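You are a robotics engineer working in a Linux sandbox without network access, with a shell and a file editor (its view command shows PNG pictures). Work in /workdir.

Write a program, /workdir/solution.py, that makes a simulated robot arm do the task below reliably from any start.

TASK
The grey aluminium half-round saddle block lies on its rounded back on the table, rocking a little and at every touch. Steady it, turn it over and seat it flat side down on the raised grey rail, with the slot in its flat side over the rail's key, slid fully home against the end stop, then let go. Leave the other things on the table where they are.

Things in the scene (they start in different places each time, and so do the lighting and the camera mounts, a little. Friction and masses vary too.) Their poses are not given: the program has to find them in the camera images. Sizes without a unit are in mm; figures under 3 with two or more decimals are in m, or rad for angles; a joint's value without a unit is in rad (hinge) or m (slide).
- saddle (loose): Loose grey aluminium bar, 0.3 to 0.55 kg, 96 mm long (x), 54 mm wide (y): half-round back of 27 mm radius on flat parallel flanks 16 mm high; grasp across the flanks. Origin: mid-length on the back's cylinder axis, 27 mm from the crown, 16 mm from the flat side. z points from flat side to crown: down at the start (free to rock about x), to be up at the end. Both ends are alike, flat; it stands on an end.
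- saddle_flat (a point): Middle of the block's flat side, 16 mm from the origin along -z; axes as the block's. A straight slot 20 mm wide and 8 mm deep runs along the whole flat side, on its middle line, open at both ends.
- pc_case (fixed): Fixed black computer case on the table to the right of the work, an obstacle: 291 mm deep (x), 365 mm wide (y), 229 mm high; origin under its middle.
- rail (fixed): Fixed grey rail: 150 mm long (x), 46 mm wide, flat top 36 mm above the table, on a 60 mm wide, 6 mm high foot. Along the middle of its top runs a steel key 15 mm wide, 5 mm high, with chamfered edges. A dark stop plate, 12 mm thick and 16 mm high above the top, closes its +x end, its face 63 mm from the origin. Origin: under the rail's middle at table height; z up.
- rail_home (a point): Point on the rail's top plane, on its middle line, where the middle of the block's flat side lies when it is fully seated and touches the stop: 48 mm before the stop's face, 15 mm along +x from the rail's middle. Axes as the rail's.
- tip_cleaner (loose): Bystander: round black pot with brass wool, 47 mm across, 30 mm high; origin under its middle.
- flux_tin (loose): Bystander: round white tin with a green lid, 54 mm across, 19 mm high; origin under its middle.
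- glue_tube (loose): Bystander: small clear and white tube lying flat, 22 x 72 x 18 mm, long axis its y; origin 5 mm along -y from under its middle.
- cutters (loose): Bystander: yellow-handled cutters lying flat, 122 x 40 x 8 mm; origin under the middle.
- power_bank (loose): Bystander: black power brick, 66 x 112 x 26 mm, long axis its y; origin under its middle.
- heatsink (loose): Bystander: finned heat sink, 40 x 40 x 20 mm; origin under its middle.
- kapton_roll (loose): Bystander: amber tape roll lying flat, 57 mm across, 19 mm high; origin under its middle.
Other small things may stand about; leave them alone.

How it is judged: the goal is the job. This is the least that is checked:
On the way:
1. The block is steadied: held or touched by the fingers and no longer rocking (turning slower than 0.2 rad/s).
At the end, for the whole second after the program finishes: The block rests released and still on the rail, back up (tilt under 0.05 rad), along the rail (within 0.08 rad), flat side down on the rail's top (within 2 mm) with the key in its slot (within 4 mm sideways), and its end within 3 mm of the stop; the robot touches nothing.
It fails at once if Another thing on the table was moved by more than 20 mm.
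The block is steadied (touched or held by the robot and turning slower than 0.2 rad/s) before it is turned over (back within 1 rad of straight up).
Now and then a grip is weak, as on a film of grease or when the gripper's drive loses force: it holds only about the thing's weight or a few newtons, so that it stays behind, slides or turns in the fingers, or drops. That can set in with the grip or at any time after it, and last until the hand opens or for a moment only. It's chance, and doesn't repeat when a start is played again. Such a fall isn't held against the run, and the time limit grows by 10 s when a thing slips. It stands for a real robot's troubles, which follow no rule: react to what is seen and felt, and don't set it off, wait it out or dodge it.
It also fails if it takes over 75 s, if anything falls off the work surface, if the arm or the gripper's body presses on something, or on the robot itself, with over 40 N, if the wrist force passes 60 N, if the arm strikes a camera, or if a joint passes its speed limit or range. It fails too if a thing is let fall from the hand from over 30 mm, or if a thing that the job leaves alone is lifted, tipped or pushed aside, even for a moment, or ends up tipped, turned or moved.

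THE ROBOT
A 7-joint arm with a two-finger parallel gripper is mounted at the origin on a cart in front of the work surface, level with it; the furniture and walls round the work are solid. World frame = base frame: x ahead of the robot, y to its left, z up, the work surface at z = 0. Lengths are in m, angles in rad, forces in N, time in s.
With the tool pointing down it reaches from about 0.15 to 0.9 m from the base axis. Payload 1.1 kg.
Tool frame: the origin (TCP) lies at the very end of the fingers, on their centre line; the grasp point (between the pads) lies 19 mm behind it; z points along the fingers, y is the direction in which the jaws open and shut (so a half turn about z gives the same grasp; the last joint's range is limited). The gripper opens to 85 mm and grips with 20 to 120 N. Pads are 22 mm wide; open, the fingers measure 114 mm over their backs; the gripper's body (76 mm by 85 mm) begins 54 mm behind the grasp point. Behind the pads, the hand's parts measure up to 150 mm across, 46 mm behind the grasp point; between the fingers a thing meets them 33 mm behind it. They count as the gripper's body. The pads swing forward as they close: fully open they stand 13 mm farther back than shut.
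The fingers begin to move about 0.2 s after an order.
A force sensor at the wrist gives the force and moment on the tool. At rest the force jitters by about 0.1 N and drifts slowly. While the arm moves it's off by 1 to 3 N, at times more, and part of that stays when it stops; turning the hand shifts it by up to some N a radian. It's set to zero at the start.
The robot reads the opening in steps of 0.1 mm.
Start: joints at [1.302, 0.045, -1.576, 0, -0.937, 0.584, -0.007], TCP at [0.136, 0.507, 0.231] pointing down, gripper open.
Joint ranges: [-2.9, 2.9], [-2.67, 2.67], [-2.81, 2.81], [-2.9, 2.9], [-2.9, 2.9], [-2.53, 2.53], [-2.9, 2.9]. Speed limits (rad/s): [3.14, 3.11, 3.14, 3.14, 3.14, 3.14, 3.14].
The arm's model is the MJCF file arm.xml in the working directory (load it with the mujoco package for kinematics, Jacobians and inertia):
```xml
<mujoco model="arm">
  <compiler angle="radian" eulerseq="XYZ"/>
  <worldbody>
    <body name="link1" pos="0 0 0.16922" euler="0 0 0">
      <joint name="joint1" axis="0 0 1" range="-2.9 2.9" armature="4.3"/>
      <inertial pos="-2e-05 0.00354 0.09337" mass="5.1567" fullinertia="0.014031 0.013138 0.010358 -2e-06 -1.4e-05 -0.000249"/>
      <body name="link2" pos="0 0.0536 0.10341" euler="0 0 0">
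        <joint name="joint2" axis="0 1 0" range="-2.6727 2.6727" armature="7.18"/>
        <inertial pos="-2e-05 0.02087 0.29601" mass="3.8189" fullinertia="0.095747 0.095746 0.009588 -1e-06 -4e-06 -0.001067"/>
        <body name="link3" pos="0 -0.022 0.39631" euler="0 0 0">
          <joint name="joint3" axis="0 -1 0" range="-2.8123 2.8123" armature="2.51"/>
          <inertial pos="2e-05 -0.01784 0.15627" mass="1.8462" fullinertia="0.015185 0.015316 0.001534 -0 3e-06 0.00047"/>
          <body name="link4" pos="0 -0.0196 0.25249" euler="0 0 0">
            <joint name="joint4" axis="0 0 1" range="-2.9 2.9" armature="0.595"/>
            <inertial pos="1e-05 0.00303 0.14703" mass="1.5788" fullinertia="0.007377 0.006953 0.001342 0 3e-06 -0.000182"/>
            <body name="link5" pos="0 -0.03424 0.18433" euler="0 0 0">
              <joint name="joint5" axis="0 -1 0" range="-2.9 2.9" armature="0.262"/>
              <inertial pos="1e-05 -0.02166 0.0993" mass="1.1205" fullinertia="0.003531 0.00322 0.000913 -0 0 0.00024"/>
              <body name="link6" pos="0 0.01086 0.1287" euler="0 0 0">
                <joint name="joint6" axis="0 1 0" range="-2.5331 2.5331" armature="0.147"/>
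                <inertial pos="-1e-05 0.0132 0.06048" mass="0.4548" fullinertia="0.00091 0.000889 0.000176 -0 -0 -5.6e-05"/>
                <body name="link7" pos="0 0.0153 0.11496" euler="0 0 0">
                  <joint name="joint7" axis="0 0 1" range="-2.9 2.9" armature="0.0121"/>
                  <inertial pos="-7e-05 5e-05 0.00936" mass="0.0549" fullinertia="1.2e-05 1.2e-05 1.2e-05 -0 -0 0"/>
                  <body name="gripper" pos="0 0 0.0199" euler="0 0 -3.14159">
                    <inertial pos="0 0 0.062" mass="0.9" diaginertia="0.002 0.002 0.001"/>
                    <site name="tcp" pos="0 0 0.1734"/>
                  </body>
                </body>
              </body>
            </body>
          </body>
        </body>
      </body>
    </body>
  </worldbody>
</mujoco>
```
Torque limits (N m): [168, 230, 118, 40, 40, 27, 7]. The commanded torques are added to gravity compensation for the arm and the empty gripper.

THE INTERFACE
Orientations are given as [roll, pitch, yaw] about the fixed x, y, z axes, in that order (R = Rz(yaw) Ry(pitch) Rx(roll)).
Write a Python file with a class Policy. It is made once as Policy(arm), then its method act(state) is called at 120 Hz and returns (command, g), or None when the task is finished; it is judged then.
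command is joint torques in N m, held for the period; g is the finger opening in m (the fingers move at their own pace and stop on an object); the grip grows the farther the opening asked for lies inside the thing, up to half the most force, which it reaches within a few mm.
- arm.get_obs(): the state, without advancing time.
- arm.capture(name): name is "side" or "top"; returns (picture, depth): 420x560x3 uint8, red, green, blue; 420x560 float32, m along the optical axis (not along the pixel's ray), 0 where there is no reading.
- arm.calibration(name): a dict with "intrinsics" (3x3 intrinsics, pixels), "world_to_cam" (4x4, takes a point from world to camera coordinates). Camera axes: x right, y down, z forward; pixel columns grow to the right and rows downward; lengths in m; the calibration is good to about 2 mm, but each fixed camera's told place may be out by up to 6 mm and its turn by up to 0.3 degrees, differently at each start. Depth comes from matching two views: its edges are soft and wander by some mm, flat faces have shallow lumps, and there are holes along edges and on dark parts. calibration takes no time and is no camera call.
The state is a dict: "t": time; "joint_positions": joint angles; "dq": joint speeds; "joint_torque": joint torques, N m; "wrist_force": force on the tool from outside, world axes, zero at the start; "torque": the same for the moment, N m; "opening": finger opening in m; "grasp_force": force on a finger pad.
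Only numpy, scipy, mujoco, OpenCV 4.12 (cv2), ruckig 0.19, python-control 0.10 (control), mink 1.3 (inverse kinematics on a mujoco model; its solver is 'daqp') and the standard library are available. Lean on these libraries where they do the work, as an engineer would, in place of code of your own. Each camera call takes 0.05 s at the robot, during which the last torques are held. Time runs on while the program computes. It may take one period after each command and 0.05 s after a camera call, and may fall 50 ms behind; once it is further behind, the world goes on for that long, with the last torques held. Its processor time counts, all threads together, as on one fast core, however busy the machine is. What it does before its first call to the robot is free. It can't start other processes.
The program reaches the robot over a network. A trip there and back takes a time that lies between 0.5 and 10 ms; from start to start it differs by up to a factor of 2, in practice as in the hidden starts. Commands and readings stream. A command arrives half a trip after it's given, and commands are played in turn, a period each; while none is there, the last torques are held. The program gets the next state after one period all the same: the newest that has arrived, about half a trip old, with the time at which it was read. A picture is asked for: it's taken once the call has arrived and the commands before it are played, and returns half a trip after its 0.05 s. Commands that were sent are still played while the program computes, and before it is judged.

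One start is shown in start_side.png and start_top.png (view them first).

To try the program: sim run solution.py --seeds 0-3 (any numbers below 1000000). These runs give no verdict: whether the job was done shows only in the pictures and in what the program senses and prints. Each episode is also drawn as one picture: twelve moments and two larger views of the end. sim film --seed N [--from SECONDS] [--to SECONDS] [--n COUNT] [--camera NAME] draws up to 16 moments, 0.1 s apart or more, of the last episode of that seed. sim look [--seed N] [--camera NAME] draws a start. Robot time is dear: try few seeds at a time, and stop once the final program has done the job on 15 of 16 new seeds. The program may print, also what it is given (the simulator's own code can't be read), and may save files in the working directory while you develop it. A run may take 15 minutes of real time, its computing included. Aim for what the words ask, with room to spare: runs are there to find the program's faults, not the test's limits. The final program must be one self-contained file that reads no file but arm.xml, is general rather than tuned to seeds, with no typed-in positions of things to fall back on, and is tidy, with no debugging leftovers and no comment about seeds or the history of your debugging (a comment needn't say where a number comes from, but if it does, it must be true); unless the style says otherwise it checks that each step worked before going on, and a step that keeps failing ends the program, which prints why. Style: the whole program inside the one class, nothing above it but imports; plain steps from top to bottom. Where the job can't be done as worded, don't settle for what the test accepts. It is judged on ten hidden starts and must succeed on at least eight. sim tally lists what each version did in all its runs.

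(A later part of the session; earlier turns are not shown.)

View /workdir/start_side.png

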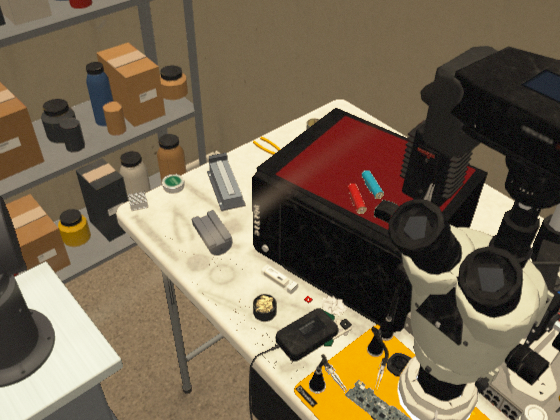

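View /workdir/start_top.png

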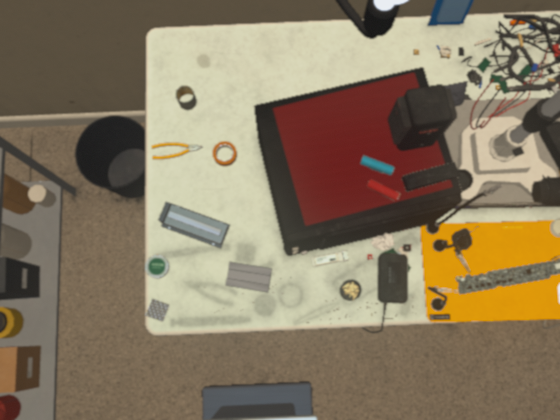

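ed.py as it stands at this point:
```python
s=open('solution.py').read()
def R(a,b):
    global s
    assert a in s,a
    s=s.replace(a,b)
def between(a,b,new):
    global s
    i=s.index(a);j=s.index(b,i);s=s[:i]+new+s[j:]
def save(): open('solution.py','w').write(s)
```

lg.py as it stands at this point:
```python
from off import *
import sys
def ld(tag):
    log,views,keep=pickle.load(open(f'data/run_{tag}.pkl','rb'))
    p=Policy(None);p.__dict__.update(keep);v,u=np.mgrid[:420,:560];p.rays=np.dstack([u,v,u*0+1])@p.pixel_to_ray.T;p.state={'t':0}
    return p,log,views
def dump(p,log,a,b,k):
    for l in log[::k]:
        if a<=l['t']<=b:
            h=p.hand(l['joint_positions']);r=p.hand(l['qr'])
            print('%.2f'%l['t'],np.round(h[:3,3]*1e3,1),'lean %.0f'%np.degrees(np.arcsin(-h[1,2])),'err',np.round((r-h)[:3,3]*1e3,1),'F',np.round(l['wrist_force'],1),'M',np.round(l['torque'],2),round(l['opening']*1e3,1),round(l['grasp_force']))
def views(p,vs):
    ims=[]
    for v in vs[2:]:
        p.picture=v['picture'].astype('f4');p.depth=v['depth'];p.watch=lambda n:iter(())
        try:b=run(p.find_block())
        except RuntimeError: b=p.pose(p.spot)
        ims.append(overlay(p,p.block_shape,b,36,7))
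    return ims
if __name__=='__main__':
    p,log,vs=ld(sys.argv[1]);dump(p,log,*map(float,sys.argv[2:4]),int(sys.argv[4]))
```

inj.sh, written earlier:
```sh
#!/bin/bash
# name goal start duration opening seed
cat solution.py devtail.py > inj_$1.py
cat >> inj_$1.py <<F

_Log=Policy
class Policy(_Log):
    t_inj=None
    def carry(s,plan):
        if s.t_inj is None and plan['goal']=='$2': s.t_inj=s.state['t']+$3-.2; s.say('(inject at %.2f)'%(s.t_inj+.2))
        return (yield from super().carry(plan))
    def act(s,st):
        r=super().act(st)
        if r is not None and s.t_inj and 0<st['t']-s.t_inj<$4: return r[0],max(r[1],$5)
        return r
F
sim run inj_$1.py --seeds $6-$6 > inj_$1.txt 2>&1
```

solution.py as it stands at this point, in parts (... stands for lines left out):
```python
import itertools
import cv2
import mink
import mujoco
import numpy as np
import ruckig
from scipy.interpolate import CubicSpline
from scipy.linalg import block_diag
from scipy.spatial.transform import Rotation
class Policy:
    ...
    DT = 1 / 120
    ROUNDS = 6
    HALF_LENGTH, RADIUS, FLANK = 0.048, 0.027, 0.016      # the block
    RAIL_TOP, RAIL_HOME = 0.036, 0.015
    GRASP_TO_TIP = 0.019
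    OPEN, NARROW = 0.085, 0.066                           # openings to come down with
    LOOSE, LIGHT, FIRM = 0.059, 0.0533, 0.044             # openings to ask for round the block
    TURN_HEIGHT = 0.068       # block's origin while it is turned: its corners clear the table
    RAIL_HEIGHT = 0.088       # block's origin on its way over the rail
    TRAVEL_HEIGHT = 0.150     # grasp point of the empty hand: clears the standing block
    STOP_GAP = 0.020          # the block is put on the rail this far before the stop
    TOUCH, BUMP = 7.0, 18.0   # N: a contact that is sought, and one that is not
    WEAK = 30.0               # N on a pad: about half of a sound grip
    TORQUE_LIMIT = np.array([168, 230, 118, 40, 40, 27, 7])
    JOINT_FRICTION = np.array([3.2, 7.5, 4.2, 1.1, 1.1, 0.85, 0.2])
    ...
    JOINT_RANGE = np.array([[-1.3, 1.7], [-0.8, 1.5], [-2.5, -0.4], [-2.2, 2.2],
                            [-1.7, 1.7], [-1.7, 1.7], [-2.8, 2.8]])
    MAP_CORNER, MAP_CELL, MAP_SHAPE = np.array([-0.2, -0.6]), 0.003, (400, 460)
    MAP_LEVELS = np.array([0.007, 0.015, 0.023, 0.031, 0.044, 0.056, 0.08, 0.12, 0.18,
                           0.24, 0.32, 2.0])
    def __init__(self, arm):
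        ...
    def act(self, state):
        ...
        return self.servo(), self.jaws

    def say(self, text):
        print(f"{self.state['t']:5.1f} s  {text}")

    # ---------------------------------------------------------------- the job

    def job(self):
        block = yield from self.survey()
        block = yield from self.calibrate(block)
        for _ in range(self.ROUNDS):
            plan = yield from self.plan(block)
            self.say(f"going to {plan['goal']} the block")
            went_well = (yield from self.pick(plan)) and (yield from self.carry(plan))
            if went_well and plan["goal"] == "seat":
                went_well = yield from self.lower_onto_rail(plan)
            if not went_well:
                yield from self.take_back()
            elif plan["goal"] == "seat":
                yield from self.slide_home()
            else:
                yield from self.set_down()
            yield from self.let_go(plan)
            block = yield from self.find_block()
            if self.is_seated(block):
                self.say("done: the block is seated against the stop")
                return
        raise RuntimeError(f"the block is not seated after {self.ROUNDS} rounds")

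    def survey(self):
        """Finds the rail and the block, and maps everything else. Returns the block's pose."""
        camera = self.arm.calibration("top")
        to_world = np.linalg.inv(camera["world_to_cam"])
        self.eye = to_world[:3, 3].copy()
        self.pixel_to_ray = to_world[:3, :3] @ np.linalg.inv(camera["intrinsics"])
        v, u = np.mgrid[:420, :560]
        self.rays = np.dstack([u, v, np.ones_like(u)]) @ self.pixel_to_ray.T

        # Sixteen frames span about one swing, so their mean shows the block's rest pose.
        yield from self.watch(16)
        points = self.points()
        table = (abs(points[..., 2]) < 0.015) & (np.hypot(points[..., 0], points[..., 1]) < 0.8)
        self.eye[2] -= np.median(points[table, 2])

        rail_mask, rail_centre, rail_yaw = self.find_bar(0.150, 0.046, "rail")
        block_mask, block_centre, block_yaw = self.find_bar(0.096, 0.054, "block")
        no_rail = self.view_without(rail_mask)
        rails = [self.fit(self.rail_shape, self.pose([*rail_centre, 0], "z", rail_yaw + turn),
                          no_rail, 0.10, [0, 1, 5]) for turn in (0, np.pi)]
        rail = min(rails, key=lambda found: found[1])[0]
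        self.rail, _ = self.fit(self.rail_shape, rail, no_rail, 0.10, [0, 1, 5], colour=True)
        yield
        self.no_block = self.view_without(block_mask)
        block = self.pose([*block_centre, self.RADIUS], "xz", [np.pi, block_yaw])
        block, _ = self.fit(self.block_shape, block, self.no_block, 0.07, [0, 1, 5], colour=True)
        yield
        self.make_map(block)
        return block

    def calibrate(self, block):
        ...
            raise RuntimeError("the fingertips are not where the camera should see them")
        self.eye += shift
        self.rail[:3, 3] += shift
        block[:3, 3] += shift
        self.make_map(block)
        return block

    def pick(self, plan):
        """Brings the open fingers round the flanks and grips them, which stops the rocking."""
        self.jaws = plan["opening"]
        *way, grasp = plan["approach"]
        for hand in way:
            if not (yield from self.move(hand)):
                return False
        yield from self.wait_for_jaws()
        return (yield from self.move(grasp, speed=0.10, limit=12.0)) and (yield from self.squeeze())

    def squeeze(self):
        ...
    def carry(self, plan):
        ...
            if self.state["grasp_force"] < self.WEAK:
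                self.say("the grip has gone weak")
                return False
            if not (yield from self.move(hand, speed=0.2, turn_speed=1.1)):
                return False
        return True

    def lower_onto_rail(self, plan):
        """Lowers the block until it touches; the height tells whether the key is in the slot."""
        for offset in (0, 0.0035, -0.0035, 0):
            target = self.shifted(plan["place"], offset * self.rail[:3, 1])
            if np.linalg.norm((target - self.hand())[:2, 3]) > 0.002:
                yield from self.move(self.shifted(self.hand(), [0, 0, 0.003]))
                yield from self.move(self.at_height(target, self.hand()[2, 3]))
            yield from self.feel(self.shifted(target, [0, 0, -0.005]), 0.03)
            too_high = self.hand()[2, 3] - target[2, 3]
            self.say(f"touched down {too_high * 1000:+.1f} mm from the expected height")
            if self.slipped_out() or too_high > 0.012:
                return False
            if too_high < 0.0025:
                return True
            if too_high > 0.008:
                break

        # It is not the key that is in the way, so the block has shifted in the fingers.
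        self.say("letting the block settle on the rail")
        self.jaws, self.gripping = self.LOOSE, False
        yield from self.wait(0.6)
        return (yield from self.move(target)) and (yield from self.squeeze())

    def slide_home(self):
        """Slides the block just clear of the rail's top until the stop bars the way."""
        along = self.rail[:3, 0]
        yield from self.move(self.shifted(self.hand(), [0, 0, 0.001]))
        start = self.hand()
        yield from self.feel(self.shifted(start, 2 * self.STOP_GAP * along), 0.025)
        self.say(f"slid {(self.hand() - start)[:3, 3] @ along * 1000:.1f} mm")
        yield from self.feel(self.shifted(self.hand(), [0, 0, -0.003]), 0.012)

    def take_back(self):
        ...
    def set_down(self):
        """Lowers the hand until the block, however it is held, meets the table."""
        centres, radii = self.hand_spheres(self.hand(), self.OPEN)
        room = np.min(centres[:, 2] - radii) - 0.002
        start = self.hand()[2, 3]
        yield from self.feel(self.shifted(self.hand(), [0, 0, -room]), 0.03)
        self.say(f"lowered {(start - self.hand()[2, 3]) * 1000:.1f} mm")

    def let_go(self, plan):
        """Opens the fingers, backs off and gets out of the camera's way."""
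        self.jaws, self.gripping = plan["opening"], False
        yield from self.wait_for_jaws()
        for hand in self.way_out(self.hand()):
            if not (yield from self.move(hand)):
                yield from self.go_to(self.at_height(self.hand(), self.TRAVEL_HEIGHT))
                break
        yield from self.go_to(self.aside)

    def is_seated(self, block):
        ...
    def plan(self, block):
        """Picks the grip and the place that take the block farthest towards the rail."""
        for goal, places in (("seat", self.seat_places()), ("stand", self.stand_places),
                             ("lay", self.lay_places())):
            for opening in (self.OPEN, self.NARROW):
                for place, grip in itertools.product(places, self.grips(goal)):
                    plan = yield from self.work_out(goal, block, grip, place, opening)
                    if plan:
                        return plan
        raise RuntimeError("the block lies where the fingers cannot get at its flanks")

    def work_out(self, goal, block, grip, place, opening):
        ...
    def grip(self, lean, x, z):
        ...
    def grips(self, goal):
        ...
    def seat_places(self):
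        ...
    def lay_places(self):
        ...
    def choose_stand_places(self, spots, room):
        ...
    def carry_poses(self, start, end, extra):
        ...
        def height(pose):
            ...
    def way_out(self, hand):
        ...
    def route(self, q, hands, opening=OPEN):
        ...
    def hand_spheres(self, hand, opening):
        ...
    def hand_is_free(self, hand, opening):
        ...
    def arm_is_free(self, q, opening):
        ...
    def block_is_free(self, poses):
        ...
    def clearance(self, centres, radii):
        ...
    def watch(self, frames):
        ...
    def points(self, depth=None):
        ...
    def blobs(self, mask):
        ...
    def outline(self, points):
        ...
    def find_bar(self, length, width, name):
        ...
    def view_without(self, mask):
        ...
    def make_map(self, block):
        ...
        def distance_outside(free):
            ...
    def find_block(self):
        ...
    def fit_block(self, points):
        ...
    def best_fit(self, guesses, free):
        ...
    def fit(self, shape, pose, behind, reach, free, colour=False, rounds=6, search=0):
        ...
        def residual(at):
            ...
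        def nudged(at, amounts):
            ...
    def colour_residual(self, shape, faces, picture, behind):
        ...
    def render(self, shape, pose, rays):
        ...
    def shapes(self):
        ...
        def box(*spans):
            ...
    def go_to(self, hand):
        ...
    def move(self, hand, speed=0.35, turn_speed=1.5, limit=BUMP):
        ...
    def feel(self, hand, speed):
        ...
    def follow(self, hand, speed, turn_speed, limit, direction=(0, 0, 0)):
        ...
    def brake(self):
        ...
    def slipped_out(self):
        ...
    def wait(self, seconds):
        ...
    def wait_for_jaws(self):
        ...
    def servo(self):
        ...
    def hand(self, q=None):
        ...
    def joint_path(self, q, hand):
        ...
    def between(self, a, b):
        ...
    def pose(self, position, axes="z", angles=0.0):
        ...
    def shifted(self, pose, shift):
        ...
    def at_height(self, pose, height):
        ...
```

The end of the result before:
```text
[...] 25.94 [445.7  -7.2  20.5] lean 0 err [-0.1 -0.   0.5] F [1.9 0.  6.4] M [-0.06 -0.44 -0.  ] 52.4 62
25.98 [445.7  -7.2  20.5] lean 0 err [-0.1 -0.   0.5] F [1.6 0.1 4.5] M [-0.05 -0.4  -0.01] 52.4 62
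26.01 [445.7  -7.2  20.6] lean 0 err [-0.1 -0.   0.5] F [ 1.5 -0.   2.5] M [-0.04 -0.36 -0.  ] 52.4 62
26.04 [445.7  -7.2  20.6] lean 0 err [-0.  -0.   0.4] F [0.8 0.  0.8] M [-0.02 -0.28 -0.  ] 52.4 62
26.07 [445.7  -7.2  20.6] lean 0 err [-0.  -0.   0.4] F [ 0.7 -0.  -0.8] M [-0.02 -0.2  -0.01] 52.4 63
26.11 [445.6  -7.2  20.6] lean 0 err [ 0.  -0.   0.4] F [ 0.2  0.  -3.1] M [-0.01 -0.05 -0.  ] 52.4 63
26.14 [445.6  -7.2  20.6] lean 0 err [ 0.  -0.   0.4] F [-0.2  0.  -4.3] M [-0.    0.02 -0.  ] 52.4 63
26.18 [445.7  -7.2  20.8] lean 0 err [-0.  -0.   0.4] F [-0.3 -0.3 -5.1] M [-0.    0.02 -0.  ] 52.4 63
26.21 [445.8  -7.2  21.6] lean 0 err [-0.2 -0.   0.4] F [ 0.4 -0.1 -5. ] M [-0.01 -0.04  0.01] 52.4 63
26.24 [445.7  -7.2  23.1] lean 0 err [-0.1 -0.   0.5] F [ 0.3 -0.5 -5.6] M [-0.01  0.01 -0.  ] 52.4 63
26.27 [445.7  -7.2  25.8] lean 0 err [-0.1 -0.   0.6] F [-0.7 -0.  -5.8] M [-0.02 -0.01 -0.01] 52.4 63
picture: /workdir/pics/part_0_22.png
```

```bash
cd /workdir; python - <<'E'
from ed import *
R("0.059, 0.0533, 0.044             #","0.059, 0.0533, 0.0485            #")
R('self.gripping and self.state["opening"] < 2 * self.RADIUS - 0.004','self.gripping and self.state["opening"] < self.FIRM + 0.002')
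R("abs(width - 2 * self.RADIUS) < 0.004","abs(width - 2 * self.RADIUS) < 0.0035")
R('''        for _ in range(round(seconds / self.DT)):
            yield
''','''        """Holds the hand still, but gives way to a large force, as from wedging fingers."""
        jacobian = np.zeros((6, 7))
        for _ in range(round(seconds / self.DT)):
            force = np.linalg.norm(self.force)
            if force > self.BUMP:
                self.hand()
                mujoco.mj_comPos(self.model, self.data)
                mujoco.mj_jacSite(self.model, self.data, jacobian[:3], jacobian[3:], 0)
                self.dq = np.linalg.pinv(jacobian)[:, :3] @ self.force / force * 0.04
                self.q = self.q + self.dq * self.DT
            yield
            self.dq = np.zeros(7)
''')
R('''                return
            yield

    def servo''','''                return
            yield from self.wait(self.DT)

    def servo''')
R("[0, 0, 0.001]), limit=40.0)","[0, 0, 0.001]), limit=30.0)")
R('''            self.q = self.q + self.dq * self.DT
            yield
        self.dq, self.ddq''','''            self.q = self.q + self.dq * self.DT
            yield
        self.dq, self.ddq''')
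save()
E
./inj.sh A seat 2.88 0.25 0.058 24; ./inj.sh B seat 2.78 0.25 0.058 25; ./inj.sh C seat 3.8 0.06 0.0542 26; ./inj.sh D seat 3.0 0.25 0.058 22; cat inj_[ABCD].txt
```

```text
seed 24: ran (36.53 s, 0.76 s of it while the program computed)
  peaks (forces smoothed over 0.04 s; joint_speed as a share of its limit): {'wrist_N': 15.55, 'joint_speed': 0.53}
  printed:
    tag 17216746
      3.6 s  camera corrected by [ 3.4 -8.6] mm
      3.8 s  going to stand the block
      6.9 s  gripped 53.3 mm with 65 N
     10.1 s  lowered 20.0 mm
     13.7 s  block at [0.4472 0.0453 0.048 ], crown towards [0. 1. 0.] 0.0046
     13.8 s  going to seat the block
     17.1 s  gripped 52.6 mm with 66 N
     17.1 s  (inject at 19.98)
     20.4 s  the block has slipped
     23.2 s  block at [0.398  0.0483 0.016 ], crown towards [0. 0. 1.] 0.0022
     23.4 s  going to seat the block
     27.2 s  gripped 52.4 mm with 62 N
     30.5 s  touched down +0.7 mm from the expected height
     31.6 s  slid 20.1 mm
     35.0 s  block at [0.5995 0.0778 0.052 ], crown towards [0. 0. 1.] 0.0030
     35.0 s  on the rail: gap -0.5, sideways 1.0, height 0.0 mm, turned -0.012 rad
     35.0 s  done: the block is seated against the stop
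seed 24 drawn, picture: /workdir/pics/film_29_24.png
1 run
seed 25: ran (25.12 s, 0.7 s of it while the program computed)
  peaks (forces smoothed over 0.04 s; joint_speed as a share of its limit): {'wrist_N': 8.05, 'joint_speed': 0.54}
  printed:
    tag 17331870
      3.7 s  camera corrected by [6.2 0. ] mm
      3.8 s  going to stand the block
      7.0 s  gripped 53.2 mm with 67 N
     10.3 s  lowered 21.2 mm
     13.8 s  block at [0.4785 0.0195 0.048 ], crown towards [0.33 0.94 0.  ] 0.0046
     14.0 s  going to seat the block
     17.5 s  gripped 52.6 mm with 66 N
     17.5 s  (inject at 20.30)
     20.8 s  the block has slipped
     23.7 s  block at [0.5583 0.0828 0.016 ], crown towards [0. 0. 1.] 0.0023
     23.7 s  giving up: the block lies where the fingers cannot get at its flanks
seed 25 drawn, picture: /workdir/pics/film_30_25.png
1 run
seed 26: ran (40.48 s, 0.84 s of it while the program computed)
  peaks (forces smoothed over 0.04 s; joint_speed as a share of its limit): {'wrist_N': 21.14, 'joint_speed': 0.54}
  printed:
    tag 17440110
      3.6 s  camera corrected by [ 5.5 -7.2] mm
      3.7 s  going to stand the block
      7.1 s  gripped 53.4 mm with 64 N
     10.3 s  lowered 20.6 mm
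     13.9 s  block at [0.462  0.0007 0.048 ], crown towards [0.42 0.91 0.  ] 0.0042
     14.1 s  going to seat the block
     17.7 s  gripped 52.6 mm with 66 N
     17.7 s  (inject at 21.48)
     22.3 s  touched down +6.8 mm from the expected height
     23.0 s  touched down +8.4 mm from the expected height
     23.0 s  letting the block settle on the rail
     24.7 s  gripped 52.5 mm with 64 N
     25.2 s  slid 5.1 mm
     28.8 s  block at [0.6019 0.0588 0.052 ], crown towards [0. 0. 1.] 0.0024
     28.8 s  on the rail: gap 17.2, sideways 2.7, height 0.0 mm, turned -0.001 rad
     29.0 s  going to seat the block
     32.4 s  gripped 52.5 mm with 64 N
     34.5 s  touched down +0.8 mm from the expected height
     35.7 s  slid 21.2 mm
     39.0 s  block at [0.5998 0.0764 0.052 ], crown towards [0. 0. 1.] 0.0026
     39.0 s  on the rail: gap -0.5, sideways 1.8, height 0.0 mm, turned -0.003 rad
     39.0 s  done: the block is seated against the stop
seed 26 drawn, picture: /workdir/pics/film_31_26.png
1 run
seed 22: ran (35.36 s, 0.84 s of it while the program computed)
  peaks (forces smoothed over 0.04 s; joint_speed as a share of its limit): {'wrist_N': 15.46, 'joint_speed': 0.54}
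  printed:
    tag 17579199
      3.7 s  camera corrected by [1.8 1.7] mm
      3.8 s  going to stand the block
      7.1 s  gripped 53.5 mm with 63 N
     10.5 s  lowered 20.0 mm
     14.0 s  block at [0.445  0.0299 0.048 ], crown towards [-0.  1.  0.] 0.0040
     14.2 s  going to seat the block
     17.5 s  gripped 52.9 mm with 66 N
     17.5 s  (inject at 20.50)
     20.9 s  the block has slipped
     23.8 s  block at [0.5916 0.0642 0.052 ], crown towards [0. 0. 1.] 0.0023
     23.8 s  on the rail: gap 21.4, sideways 1.3, height 0.0 mm, turned 0.002 rad
     24.0 s  going to seat the block
     27.4 s  gripped 52.6 mm with 63 N
     29.5 s  touched down +0.5 mm from the expected height
     30.6 s  slid 21.1 mm
     34.0 s  block at [0.5899 0.0861 0.052 ], crown towards [0. 0. 1.] 0.0031
     34.0 s  on the rail: gap -0.6, sideways 1.6, height 0.0 mm, turned 0.001 rad
     34.0 s  done: the block is seated against the stop
seed 22 drawn, picture: /workdir/pics/film_32_22.png
1 run
```

```bash
cd /workdir; python lg.py 17440110 21.3 25.6 8
```

View /workdir/pics/film_30_25.png

```text
21.31 [604.3  56.8  85.6] lean -15 err [ 0.7 -0.3 -0.4] F [-0.8  0.8 -4.7] M [-0.36 -0.02  0.01] 52.6 65
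21.38 [604.4  56.7  83.5] lean -15 err [ 0.6 -0.2 -0.3] F [-0.1  0.3 -4.4] M [-0.38 -0.06  0.  ] 52.6 65
21.44 [604.7  56.6  81.4] lean -15 err [ 0.3 -0.1 -0.3] F [-0.2 -0.2 -4.9] M [-0.38 -0.07  0.  ] 52.6 65
21.51 [604.8  56.5  79.3] lean -15 err [ 0.2 -0.  -0.2] F [-0.7 -0.1 -5. ] M [-0.37 -0.07  0.  ] 53.6 16
21.57 [604.9  56.5  77.2] lean -15 err [ 0.1 -0.  -0.1] F [-2.3  1.2 -7.3] M [-0.24  0.2   0.06] 52.3 57
21.64 [604.9  56.5  75.3] lean -15 err [ 0.1  0.  -0.1] F [ 0.1  0.1 -4.7] M [-0.36 -0.07  0.01] 52.2 67
21.71 [605.   56.4  73.3] lean -15 err [ 0.   0.1 -0.2] F [ 0.   0.3 -4.9] M [-0.38 -0.07  0.  ] 52.2 67
21.77 [605.   56.5  71.3] lean -15 err [-0.   0.  -0.2] F [ 0.2 -0.4 -4.8] M [-0.39 -0.05 -0.  ] 52.2 67
21.84 [605.   56.5  69.3] lean -15 err [ 0.   0.  -0.1] F [ 0.6  0.9 -4.8] M [-0.37 -0.06  0.01] 52.2 67
21.91 [605.   56.5  67.3] lean -15 err [ 0.  -0.  -0.1] F [-0.5 -0.1 -4.2] M [-0.37 -0.06  0.  ] 52.2 67
21.98 [605.   56.5  65.3] lean -15 err [-0.  -0.  -0.1] F [ 0.   0.6 -4.5] M [-0.37 -0.06  0.02] 52.2 67
22.04 [604.9  56.5  63.2] lean -15 err [ 0.1 -0.  -0.1] F [ 0.2 -0.2 -4.4] M [-0.38 -0.06  0.01] 52.2 67
22.11 [605.   56.5  61.3] lean -15 err [-0.   0.  -0.1] F [ 0.2 -0.1 -4.9] M [-0.38 -0.08  0.  ] 52.2 67
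22.18 [605.   56.5  59.3] lean -15 err [ 0.   0.  -0.1] F [-0.4  0.7 -5.1] M [-0.38 -0.04  0.01] 52.2 67
22.24 [605.2  56.5  58.9] lean -15 err [-0.2 -0.  -0.1] F [ 0.7  0.5 -1.2] M [-0.23 -0.29 -0.01] 52.2 67
22.31 [605.2  56.5  58.9] lean -15 err [-0.1 -0.  -0.1] F [ 0.3  0.3 -1.3] M [-0.34 -0.16  0.  ] 52.2 67
22.38 [605.2  56.5  59. ] lean -15 err [-0.1 -0.   0.3] F [ 0.5  0.3 -3.4] M [-0.4  -0.19 -0.01] 52.2 67
22.44 [605.3  56.6  60.4] lean -15 err [-0.3 -0.1  0.7] F [-0.2  0.5 -4.2] M [-0.38 -0.08 -0.  ] 52.2 67
22.51 [605.4  56.6  61.2] lean -15 err [-0.4 -0.1  0.6] F [ 0.2 -0.1 -4.3] M [-0.36 -0.06 -0.01] 52.2 67
22.57 [605.4  56.6  61.3] lean -15 err [-0.5 -0.1  0.5] F [ 0.  -0.1 -5.9] M [-0.4  -0.06  0.  ] 52.2 67
22.64 [604.2  56.7  62.1] lean -15 err [-0.8 -0.5 -0.2] F [ 0.6  0.8 -5.1] M [-0.33 -0.11 -0.01] 52.2 67
22.71 [602.1  56.5  62.1] lean -15 err [-0.4 -0.6 -0.3] F [-1.  -0.1 -4.6] M [-0.4   0.03  0.04] 52.2 67
22.77 [601.9  56.5  62.1] lean -15 err [-0.3 -0.6 -0.2] F [ 0.5 -0.1 -4.2] M [-0.37 -0.15  0.  ] 52.2 67
22.84 [601.8  56.4  61.8] lean -15 err [-0.3 -0.5 -0.7] F [1.8 1.4 2.4] M [ 0.06 -0.72 -0.09] 52.2 67
22.91 [603.3  56.   60.2] lean -15 err [-0.1  0.1  0.2] F [ 7.9  1.8 -4. ] M [ 0.03 -1.34 -0.31] 52.2 67
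22.98 [603.3  56.   60.3] lean -15 err [-0.1  0.1  0.1] F [ 2.3 -0.1 -4.5] M [-0.31 -0.43 -0.09] 52.2 67
23.04 [603.3  56.   60.3] lean -15 err [-0.1  0.1  0. ] F [ 1.8  0.5 -3.9] M [-0.27 -0.37 -0.08] 52.2 67
23.11 [603.3  56.   60.3] lean -15 err [-0.1  0.1  0.1] F [ 1.9  0.4 -3.9] M [-0.26 -0.41 -0.08] 52.2 67
23.18 [603.3  56.   60.3] lean -15 err [-0.1  0.1  0.1] F [ 1.9  0.4 -3.8] M [-0.26 -0.4  -0.08] 52.2 67
23.24 [603.2  56.   60.3] lean -15 err [-0.1  0.1  0. ] F [-0.3  0.  -0.4] M [-0.17  0.   -0.  ] 55.7 0
23.31 [603.2  56.   60.4] lean -15 err [-0.1  0.1 -0. ] F [ 0.5  0.1 -0. ] M [-0.16 -0.04 -0.01] 58.9 0
23.38 [603.2  56.   60.4] lean -15 err [-0.1  0.1 -0. ] F [0.2 0.  0.1] M [-0.16 -0.04  0.  ] 59.0 0
23.44 [603.2  56.   60.4] lean -15 err [-0.1  0.1  0. ] F [0.1 0.2 0. ] M [-0.16 -0.02  0.01] 59.0 0
23.51 [603.2  56.   60.4] lean -15 err [-0.1  0.1  0. ] F [-0.1  0.1  0.1] M [-0.17 -0.03  0.  ] 59.0 0
23.57 [603.2  56.   60.3] lean -15 err [-0.1  0.1  0. ] F [ 0.   0.2 -0. ] M [-0.17 -0.02  0.  ] 59.0 0
23.64 [603.2  56.   60.3] lean -15 err [-0.1  0.1 -0. ] F [ 0.1  0.1 -0.1] M [-0.17 -0.03  0.  ] 59.0 0
23.71 [602.7  56.   59.3] lean -15 err [ 0.2  0.  -0.5] F [1.1 0.1 0.6] M [-0.15 -0.04 -0.01] 59.0 0
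23.77 [601.   56.1  55.9] lean -15 err [ 1.2 -0.2 -0.6] F [-0.2 -0.4 -0.4] M [-0.15 -0.04 -0.  ] 59.0 0
23.84 [600.9  56.   53. ] lean -15 err [ 0.7 -0.1 -0.5] F [ 0.9  0.7 -0.1] M [-0.1  -0.22 -0.02] 59.0 0
23.91 [600.9  56.   52.5] lean -15 err [ 0.6 -0.1 -0.5] F [1.1 0.8 0.2] M [-0.05 -0.21 -0.02] 59.0 1
23.98 [600.9  56.   52.5] lean -15 err [ 0.6 -0.1 -0.5] F [1.1 0.9 0.3] M [-0.01 -0.22 -0.02] 59.0 1
24.04 [600.9  56.   52.4] lean -15 err [ 0.6 -0.1 -0.4] F [1.6 0.8 1.1] M [-0.01 -0.33 -0.04] 59.0 1
24.11 [600.9  56.   52.4] lean -15 err [ 0.6 -0.1 -0.4] F [1.3 0.6 1. ] M [-0.07 -0.27 -0.04] 59.0 1
24.18 [603.3  55.9  52.6] lean -15 err [-1.7 -0.  -0.6] F [7.  1.3 4.3] M [ 0.35 -1.17 -0.23] 54.1 3
24.24 [603.4  55.9  52.6] lean -15 err [-1.8 -0.  -0.6] F [ 2.2  0.1 12.1] M [ 0.4  -0.4  -0.01] 53.6 15
24.31 [603.4  55.9  52.5] lean -15 err [-1.8 -0.  -0.4] F [ 2.7  0.1 12.8] M [ 0.41 -0.49 -0.05] 53.6 15
24.38 [603.4  55.9  52.7] lean -15 err [-1.8  0.   0.2] F [ 2.5 -3.3 25.6] M [ 0.41 -0.37  0.01] 53.2 32
24.44 [603.4  55.8  52.9] lean -15 err [-1.7 -0.   0.7] F [7.1 1.5 2.7] M [ 0.25 -1.34 -0.24] 52.6 62
24.51 [603.4  55.8  52.9] lean -15 err [-1.6  0.   0.7] F [ 8.2  1.8 -1.4] M [ 0.09 -1.59 -0.29] 52.5 64
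24.57 [603.4  55.8  52.9] lean -15 err [-1.6  0.   0.7] F [ 8.1  1.5 -0.8] M [ 0.06 -1.44 -0.27] 52.5 64
24.64 [603.4  55.8  52.9] lean -15 err [-1.6  0.   0.7] F [ 9.   1.6 -2.8] M [-0.01 -1.61 -0.31] 52.5 64
24.71 [603.3  55.8  53.1] lean -15 err [-1.6  0.   0.6] F [10.6  1.9 -5.5] M [-0.03 -1.93 -0.39] 52.5 63
24.77 [603.3  55.8  54.1] lean -15 err [-1.5  0.   0.3] F [12.2  2.8 -4.8] M [ 0.15 -2.31 -0.51] 52.5 63
24.84 [603.3  55.8  54.3] lean -15 err [-1.5  0.   0.3] F [12.2  2.5 -2.7] M [ 0.18 -2.2  -0.49] 52.5 64
24.91 [603.2  56.   54.3] lean -15 err [-1.6  0.5  0.3] F [12.3 -1.5 -3.5] M [-0.43 -2.28 -0.54] 52.5 64
24.98 [603.   57.4  54.7] lean -15 err [-1.7  0.7 -0.1] F [11.1 -0.5 -3.7] M [-0.35 -2.03 -0.55] 52.5 63
25.04 [602.7  59.1  54.9] lean -15 err [-1.6  0.6 -0.2] F [13.9 -0.7 -2.6] M [-0.31 -2.56 -0.72] 52.5 63
25.11 [602.3  60.7  55. ] lean -15 err [-1.6  0.6 -0.4] F [18.  -0.  -1.9] M [-0.27 -3.36 -0.92] 52.5 63
25.18 [602.3  61.2  55.1] lean -15 err [ 0.3 -0.  -0.1] F [12.4  1.9 -3.3] M [-0.1  -2.31 -0.65] 52.5 63
25.24 [602.3  61.2  55.1] lean -15 err [ 0.3 -0.  -0.1] F [12.6  2.1 -1.7] M [ 0.08 -2.34 -0.66] 52.5 63
25.31 [602.3  61.2  55. ] lean -15 err [ 0.3 -0.  -0.5] F [12.   1.6  4.8] M [ 0.27 -2.11 -0.62] 52.5 64
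25.38 [602.4  61.2  54.8] lean -15 err [-0. -0.  0.] F [14.6  2.5  1.1] M [ 0.29 -2.63 -0.76] 52.5 64
25.44 [602.4  61.2  54.8] lean -15 err [-0.  0.  0.] F [14.6  2.7  0.7] M [ 0.33 -2.64 -0.77] 52.5 64
25.51 [602.4  61.2  54.8] lean -15 err [-0. -0.  0.] F [14.6  2.6  0.9] M [ 0.32 -2.65 -0.77] 52.5 64
25.57 [602.4  61.2  54.8] lean -15 err [-0. -0.  0.] F [14.7  2.6  0.8] M [ 0.33 -2.65 -0.76] 52.5 64
```

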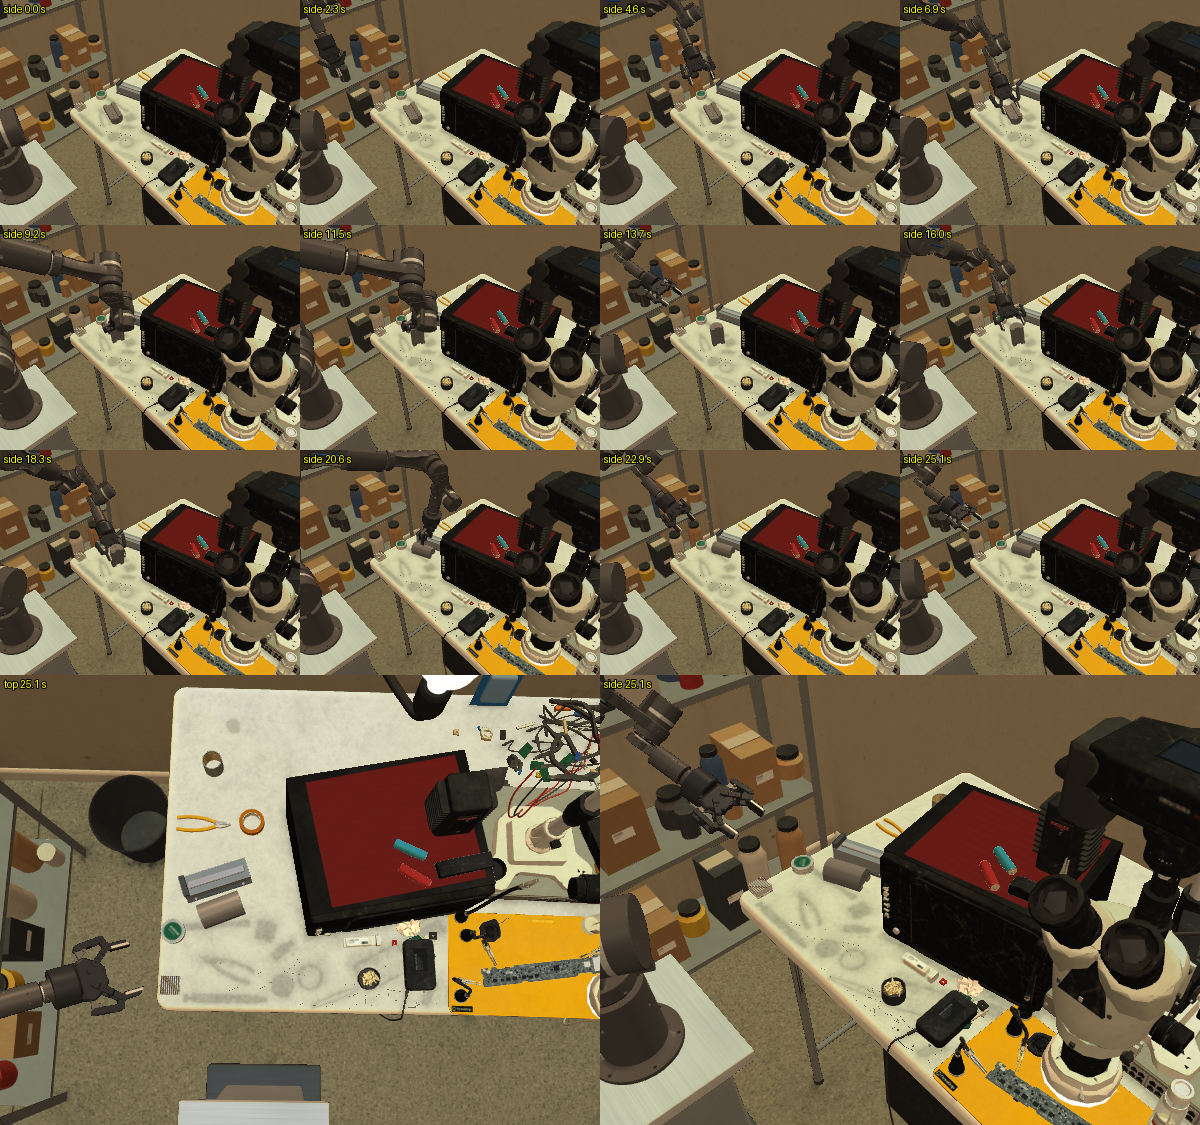

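```bash
cd /workdir; python - <<'E'
from ed import *
between("    def job(self)","    def survey",'''    def job(self):
        block = yield from self.survey()
        block = yield from self.calibrate(block)
        for _ in range(self.ROUNDS):
            plan = yield from self.plan(block)
            if plan:
                yield from self.handle(plan)
            else:
                yield from self.drag_clear(block)
            yield from self.withdraw()
            block = yield from self.find_block()
            if self.is_seated(block):
                self.say("done: the block is seated against the stop")
                return
        raise RuntimeError(f"the block is not seated after {self.ROUNDS} rounds")

''')
R('''    def pick(self, plan):''','''    def handle(self, plan):
        """One grip: picks the block up, seats it or puts it on the table, and lets go."""
        self.say(f"going to {plan['goal']} the block")
        went_well = (yield from self.pick(plan)) and (yield from self.carry(plan))
        if went_well and plan["goal"] == "seat":
            went_well = yield from self.lower_onto_rail(plan)
        if not went_well:
            yield from self.take_back()
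        elif plan["goal"] == "seat":
            yield from self.slide_home()
        else:
            yield from self.set_down()
        self.jaws, self.gripping = plan["opening"], False
        yield from self.wait_for_jaws()

    def pick(self, plan):''')
R('''    def let_go(self, plan):
        """Opens the fingers, backs off and gets out of the camera's way."""
        self.jaws, self.gripping = plan["opening"], False
        yield from self.wait_for_jaws()
''','''    def drag_clear(self, block):
        """With no room for the fingers, hooks their shut tips on the block and drags it sideways."""
        if abs(block[2, 0]) > 0.7:
            raise RuntimeError("the block stands where the fingers cannot get at its flanks")
        self.say("no room to grip the block: dragging it clear")
        across = np.cross([0, 0, 1], block[:3, 0])
        across *= np.sign(across @ (self.spot - block[:3, 3])) / np.linalg.norm(across)
        in_slot = block[2, 2] < -0.9                  # otherwise behind the round back
        hook = self.pose(block[:3, 3] - (0 if in_slot else 0.023) * across, "xz",
                         [np.pi, np.arctan2(across[1], across[0]) + np.pi / 2])
        self.jaws = 0.0
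        yield from self.go_to(self.at_height(hook, self.TRAVEL_HEIGHT))
        above = self.at_height(self.hand(), block[2, 3] + 0.06)
        if not self.route(self.q, [above, self.shifted(above, 0.045 * across)], 0.0):
            raise RuntimeError("the block lies where the fingers cannot get at it")
        if (yield from self.move(above)):
            yield from self.feel(self.at_height(above, block[2, 3] + 0.02), 0.03)
            yield from self.move(self.shifted(self.hand(), 0.045 * across), speed=0.04)

    def withdraw(self):
        """Backs off the block and gets out of the camera's way."""
''')
R('''                        return plan
        raise RuntimeError("the block lies where the fingers cannot get at its flanks")
''','''                        return plan
        return None
''')
R('''"""Picks the grip and the place that take the block farthest towards the rail."""''','''"""Picks the grip and the place that take the block farthest towards the rail, if any."""''')
between("    def lower_onto_rail","    def slide_home",'''    def lower_onto_rail(self, plan):
        """Lowers the block until it touches; the height tells whether the key is in the slot."""
        for offset in (0, 0.0035, -0.0035, 0):
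            target = self.shifted(plan["place"], offset * self.rail[:3, 1])
            if self.hand()[2, 3] < target[2, 3] + 0.015:
                yield from self.move(self.shifted(self.hand(), [0, 0, 0.005]))
                yield from self.move(self.at_height(target, self.hand()[2, 3]))
            yield from self.feel(self.shifted(target, [0, 0, -0.005]), 0.03)
            too_high = self.hand()[2, 3] - target[2, 3]
            self.say(f"touched down {too_high * 1000:+.1f} mm from the expected height")
            if self.slipped_out() or (offset == 0 and too_high > 0.012):
                return False
            if too_high < 0.0025:
                return True
            if offset == 0 and too_high > 0.007:      # more than the key can account for
                break

        # It is not the key that is in the way, so the block has shifted in the fingers.
        self.say("letting the block settle on the rail")
        self.jaws, self.gripping = self.LOOSE, False
        yield from self.wait(0.6)
        return (yield from self.move(plan["place"])) and (yield from self.squeeze())

''')
R("if self.hand()[2, 3] < target[2, 3] + 0.015:","if np.linalg.norm((target - self.hand())[:2, 3]) > 0.001:")
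save()
E
./inj.sh A seat 2.78 0.25 0.058 25; ./inj.sh B seat 3.8 0.06 0.0542 26; ./inj.sh C seat 2.92 0.25 0.058 27;  ./inj.sh D seat 2.85 0.25 0.058 28; cat inj_[ABCD].txt
```

```text
seed 25: ran (43.87 s, 0.94 s of it while the program computed)
  peaks (forces smoothed over 0.04 s; joint_speed as a share of its limit): {'wrist_N': 16.6, 'joint_speed': 0.54}
  printed:
    tag 17756786
      3.7 s  camera corrected by [6.3 0.1] mm
      3.9 s  going to stand the block
      7.1 s  gripped 53.4 mm with 64 N
     10.4 s  lowered 20.7 mm
     13.9 s  block at [0.4865 0.02   0.048 ], crown towards [-1.    0.08  0.  ] 0.0047
     14.2 s  going to stand the block
     18.0 s  gripped 48.5 mm with 3 N
     18.0 s  that is not a firm grip across the flanks
     21.4 s  block at [0.478 0.017 0.048], crown towards [0.32 0.95 0.  ] 0.0042
     21.5 s  going to seat the block
     25.1 s  gripped 52.6 mm with 66 N
     25.1 s  (inject at 27.84)
     28.3 s  the block has slipped
     31.2 s  block at [0.5342 0.0718 0.016 ], crown towards [0. 0. 1.] 0.0023
     31.4 s  going to seat the block
     35.1 s  gripped 52.4 mm with 62 N
     37.9 s  touched down +0.7 mm from the expected height
     39.0 s  slid 19.9 mm
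     42.5 s  block at [0.6183 0.1101 0.052 ], crown towards [0. 0. 1.] 0.0033
     42.5 s  on the rail: gap -0.3, sideways 2.8, height 0.0 mm, turned -0.008 rad
     42.5 s  done: the block is seated against the stop
seed 25 drawn, picture: /workdir/pics/film_33_25.png
1 run
seed 26: ran (30.1 s, 0.53 s of it while the program computed)
  peaks (forces smoothed over 0.04 s; joint_speed as a share of its limit): {'wrist_N': 12.97, 'joint_speed': 0.54}
  printed:
    tag 17894287
      3.6 s  camera corrected by [ 5.6 -7.2] mm
      3.7 s  going to stand the block
      7.0 s  gripped 53.3 mm with 65 N
     10.3 s  lowered 20.3 mm
     13.8 s  block at [0.4621 0.0005 0.048 ], crown towards [0.42 0.91 0.  ] 0.0043
     14.0 s  going to seat the block
     17.6 s  gripped 52.6 mm with 66 N
     17.6 s  (inject at 21.35)
     22.1 s  touched down +9.0 mm from the expected height
     22.1 s  letting the block settle on the rail
     23.8 s  gripped 52.6 mm with 64 N
     25.0 s  slid 23.4 mm
     28.7 s  block at [0.6005 0.0767 0.052 ], crown towards [0. 0. 1.] 0.0026
     28.7 s  on the rail: gap -0.7, sideways 1.1, height 0.0 mm, turned -0.003 rad
     28.7 s  done: the block is seated against the stop
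seed 26 drawn, picture: /workdir/pics/film_34_26.png
1 run
seed 27: ran (37.33 s, 0.89 s of it while the program computed)
  peaks (forces smoothed over 0.04 s; joint_speed as a share of its limit): {'wrist_N': 10.14, 'joint_speed': 0.54}
  printed:
    tag 17984415
      3.7 s  camera corrected by [-2.8 -2.3] mm
      3.8 s  going to stand the block
      7.2 s  gripped 53.5 mm with 63 N
     10.4 s  lowered 20.7 mm
     14.0 s  block at [ 4.62e-01 -2.00e-04  4.80e-02], crown towards [0.35 0.94 0.  ] 0.0044
     14.1 s  going to seat the block
     17.7 s  gripped 52.6 mm with 66 N
     17.7 s  (inject at 20.65)
     21.1 s  the block has slipped
     24.0 s  block at [0.4019 0.074  0.016 ], crown towards [0. 0. 1.] 0.0024
     24.2 s  going to seat the block
     27.9 s  gripped 52.4 mm with 63 N
     31.3 s  touched down +0.5 mm from the expected height
     32.4 s  slid 19.6 mm
     35.9 s  block at [0.6166 0.0822 0.052 ], crown towards [0. 0. 1.] 0.0025
     35.9 s  on the rail: gap -0.4, sideways 0.8, height 0.0 mm, turned 0.004 rad
     35.9 s  done: the block is seated against the stop
seed 27 drawn, picture: /workdir/pics/film_35_27.png
1 run
seed 28: ran (44.05 s, 1.34 s of it while the program computed)
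  peaks (forces smoothed over 0.04 s; joint_speed as a share of its limit): {'wrist_N': 15.67, 'joint_speed': 0.54}
  printed:
    tag 18095786
      3.8 s  camera corrected by [ 1.5 -8.4] mm
      4.0 s  going to stand the block
      7.4 s  gripped 53.4 mm with 64 N
     10.7 s  lowered 20.2 mm
     14.2 s  block at [4.618e-01 3.000e-04 4.800e-02], crown towards [0.41 0.91 0.  ] 0.0047
     14.4 s  going to seat the block
     18.0 s  gripped 52.6 mm with 66 N
     18.0 s  (inject at 20.81)
     21.3 s  the block has slipped
     24.2 s  block at [0.5654 0.0489 0.016 ], crown towards [0. 0. 1.] 0.0023
     24.2 s  no room to grip the block: dragging it clear
     31.2 s  block at [0.5206 0.036  0.016 ], crown towards [0. 0. 1.] 0.0019
     31.4 s  going to seat the block
     35.2 s  gripped 52.4 mm with 62 N
     37.9 s  touched down +0.6 mm from the expected height
     39.1 s  slid 19.7 mm
     42.5 s  block at [0.6084 0.0959 0.052 ], crown towards [0. 0. 1.] 0.0026
     42.5 s  on the rail: gap -0.1, sideways 2.1, height 0.0 mm, turned 0.001 rad
     42.5 s  done: the block is seated against the stop
seed 28 drawn, picture: /workdir/pics/film_36_28.png
1 run
```

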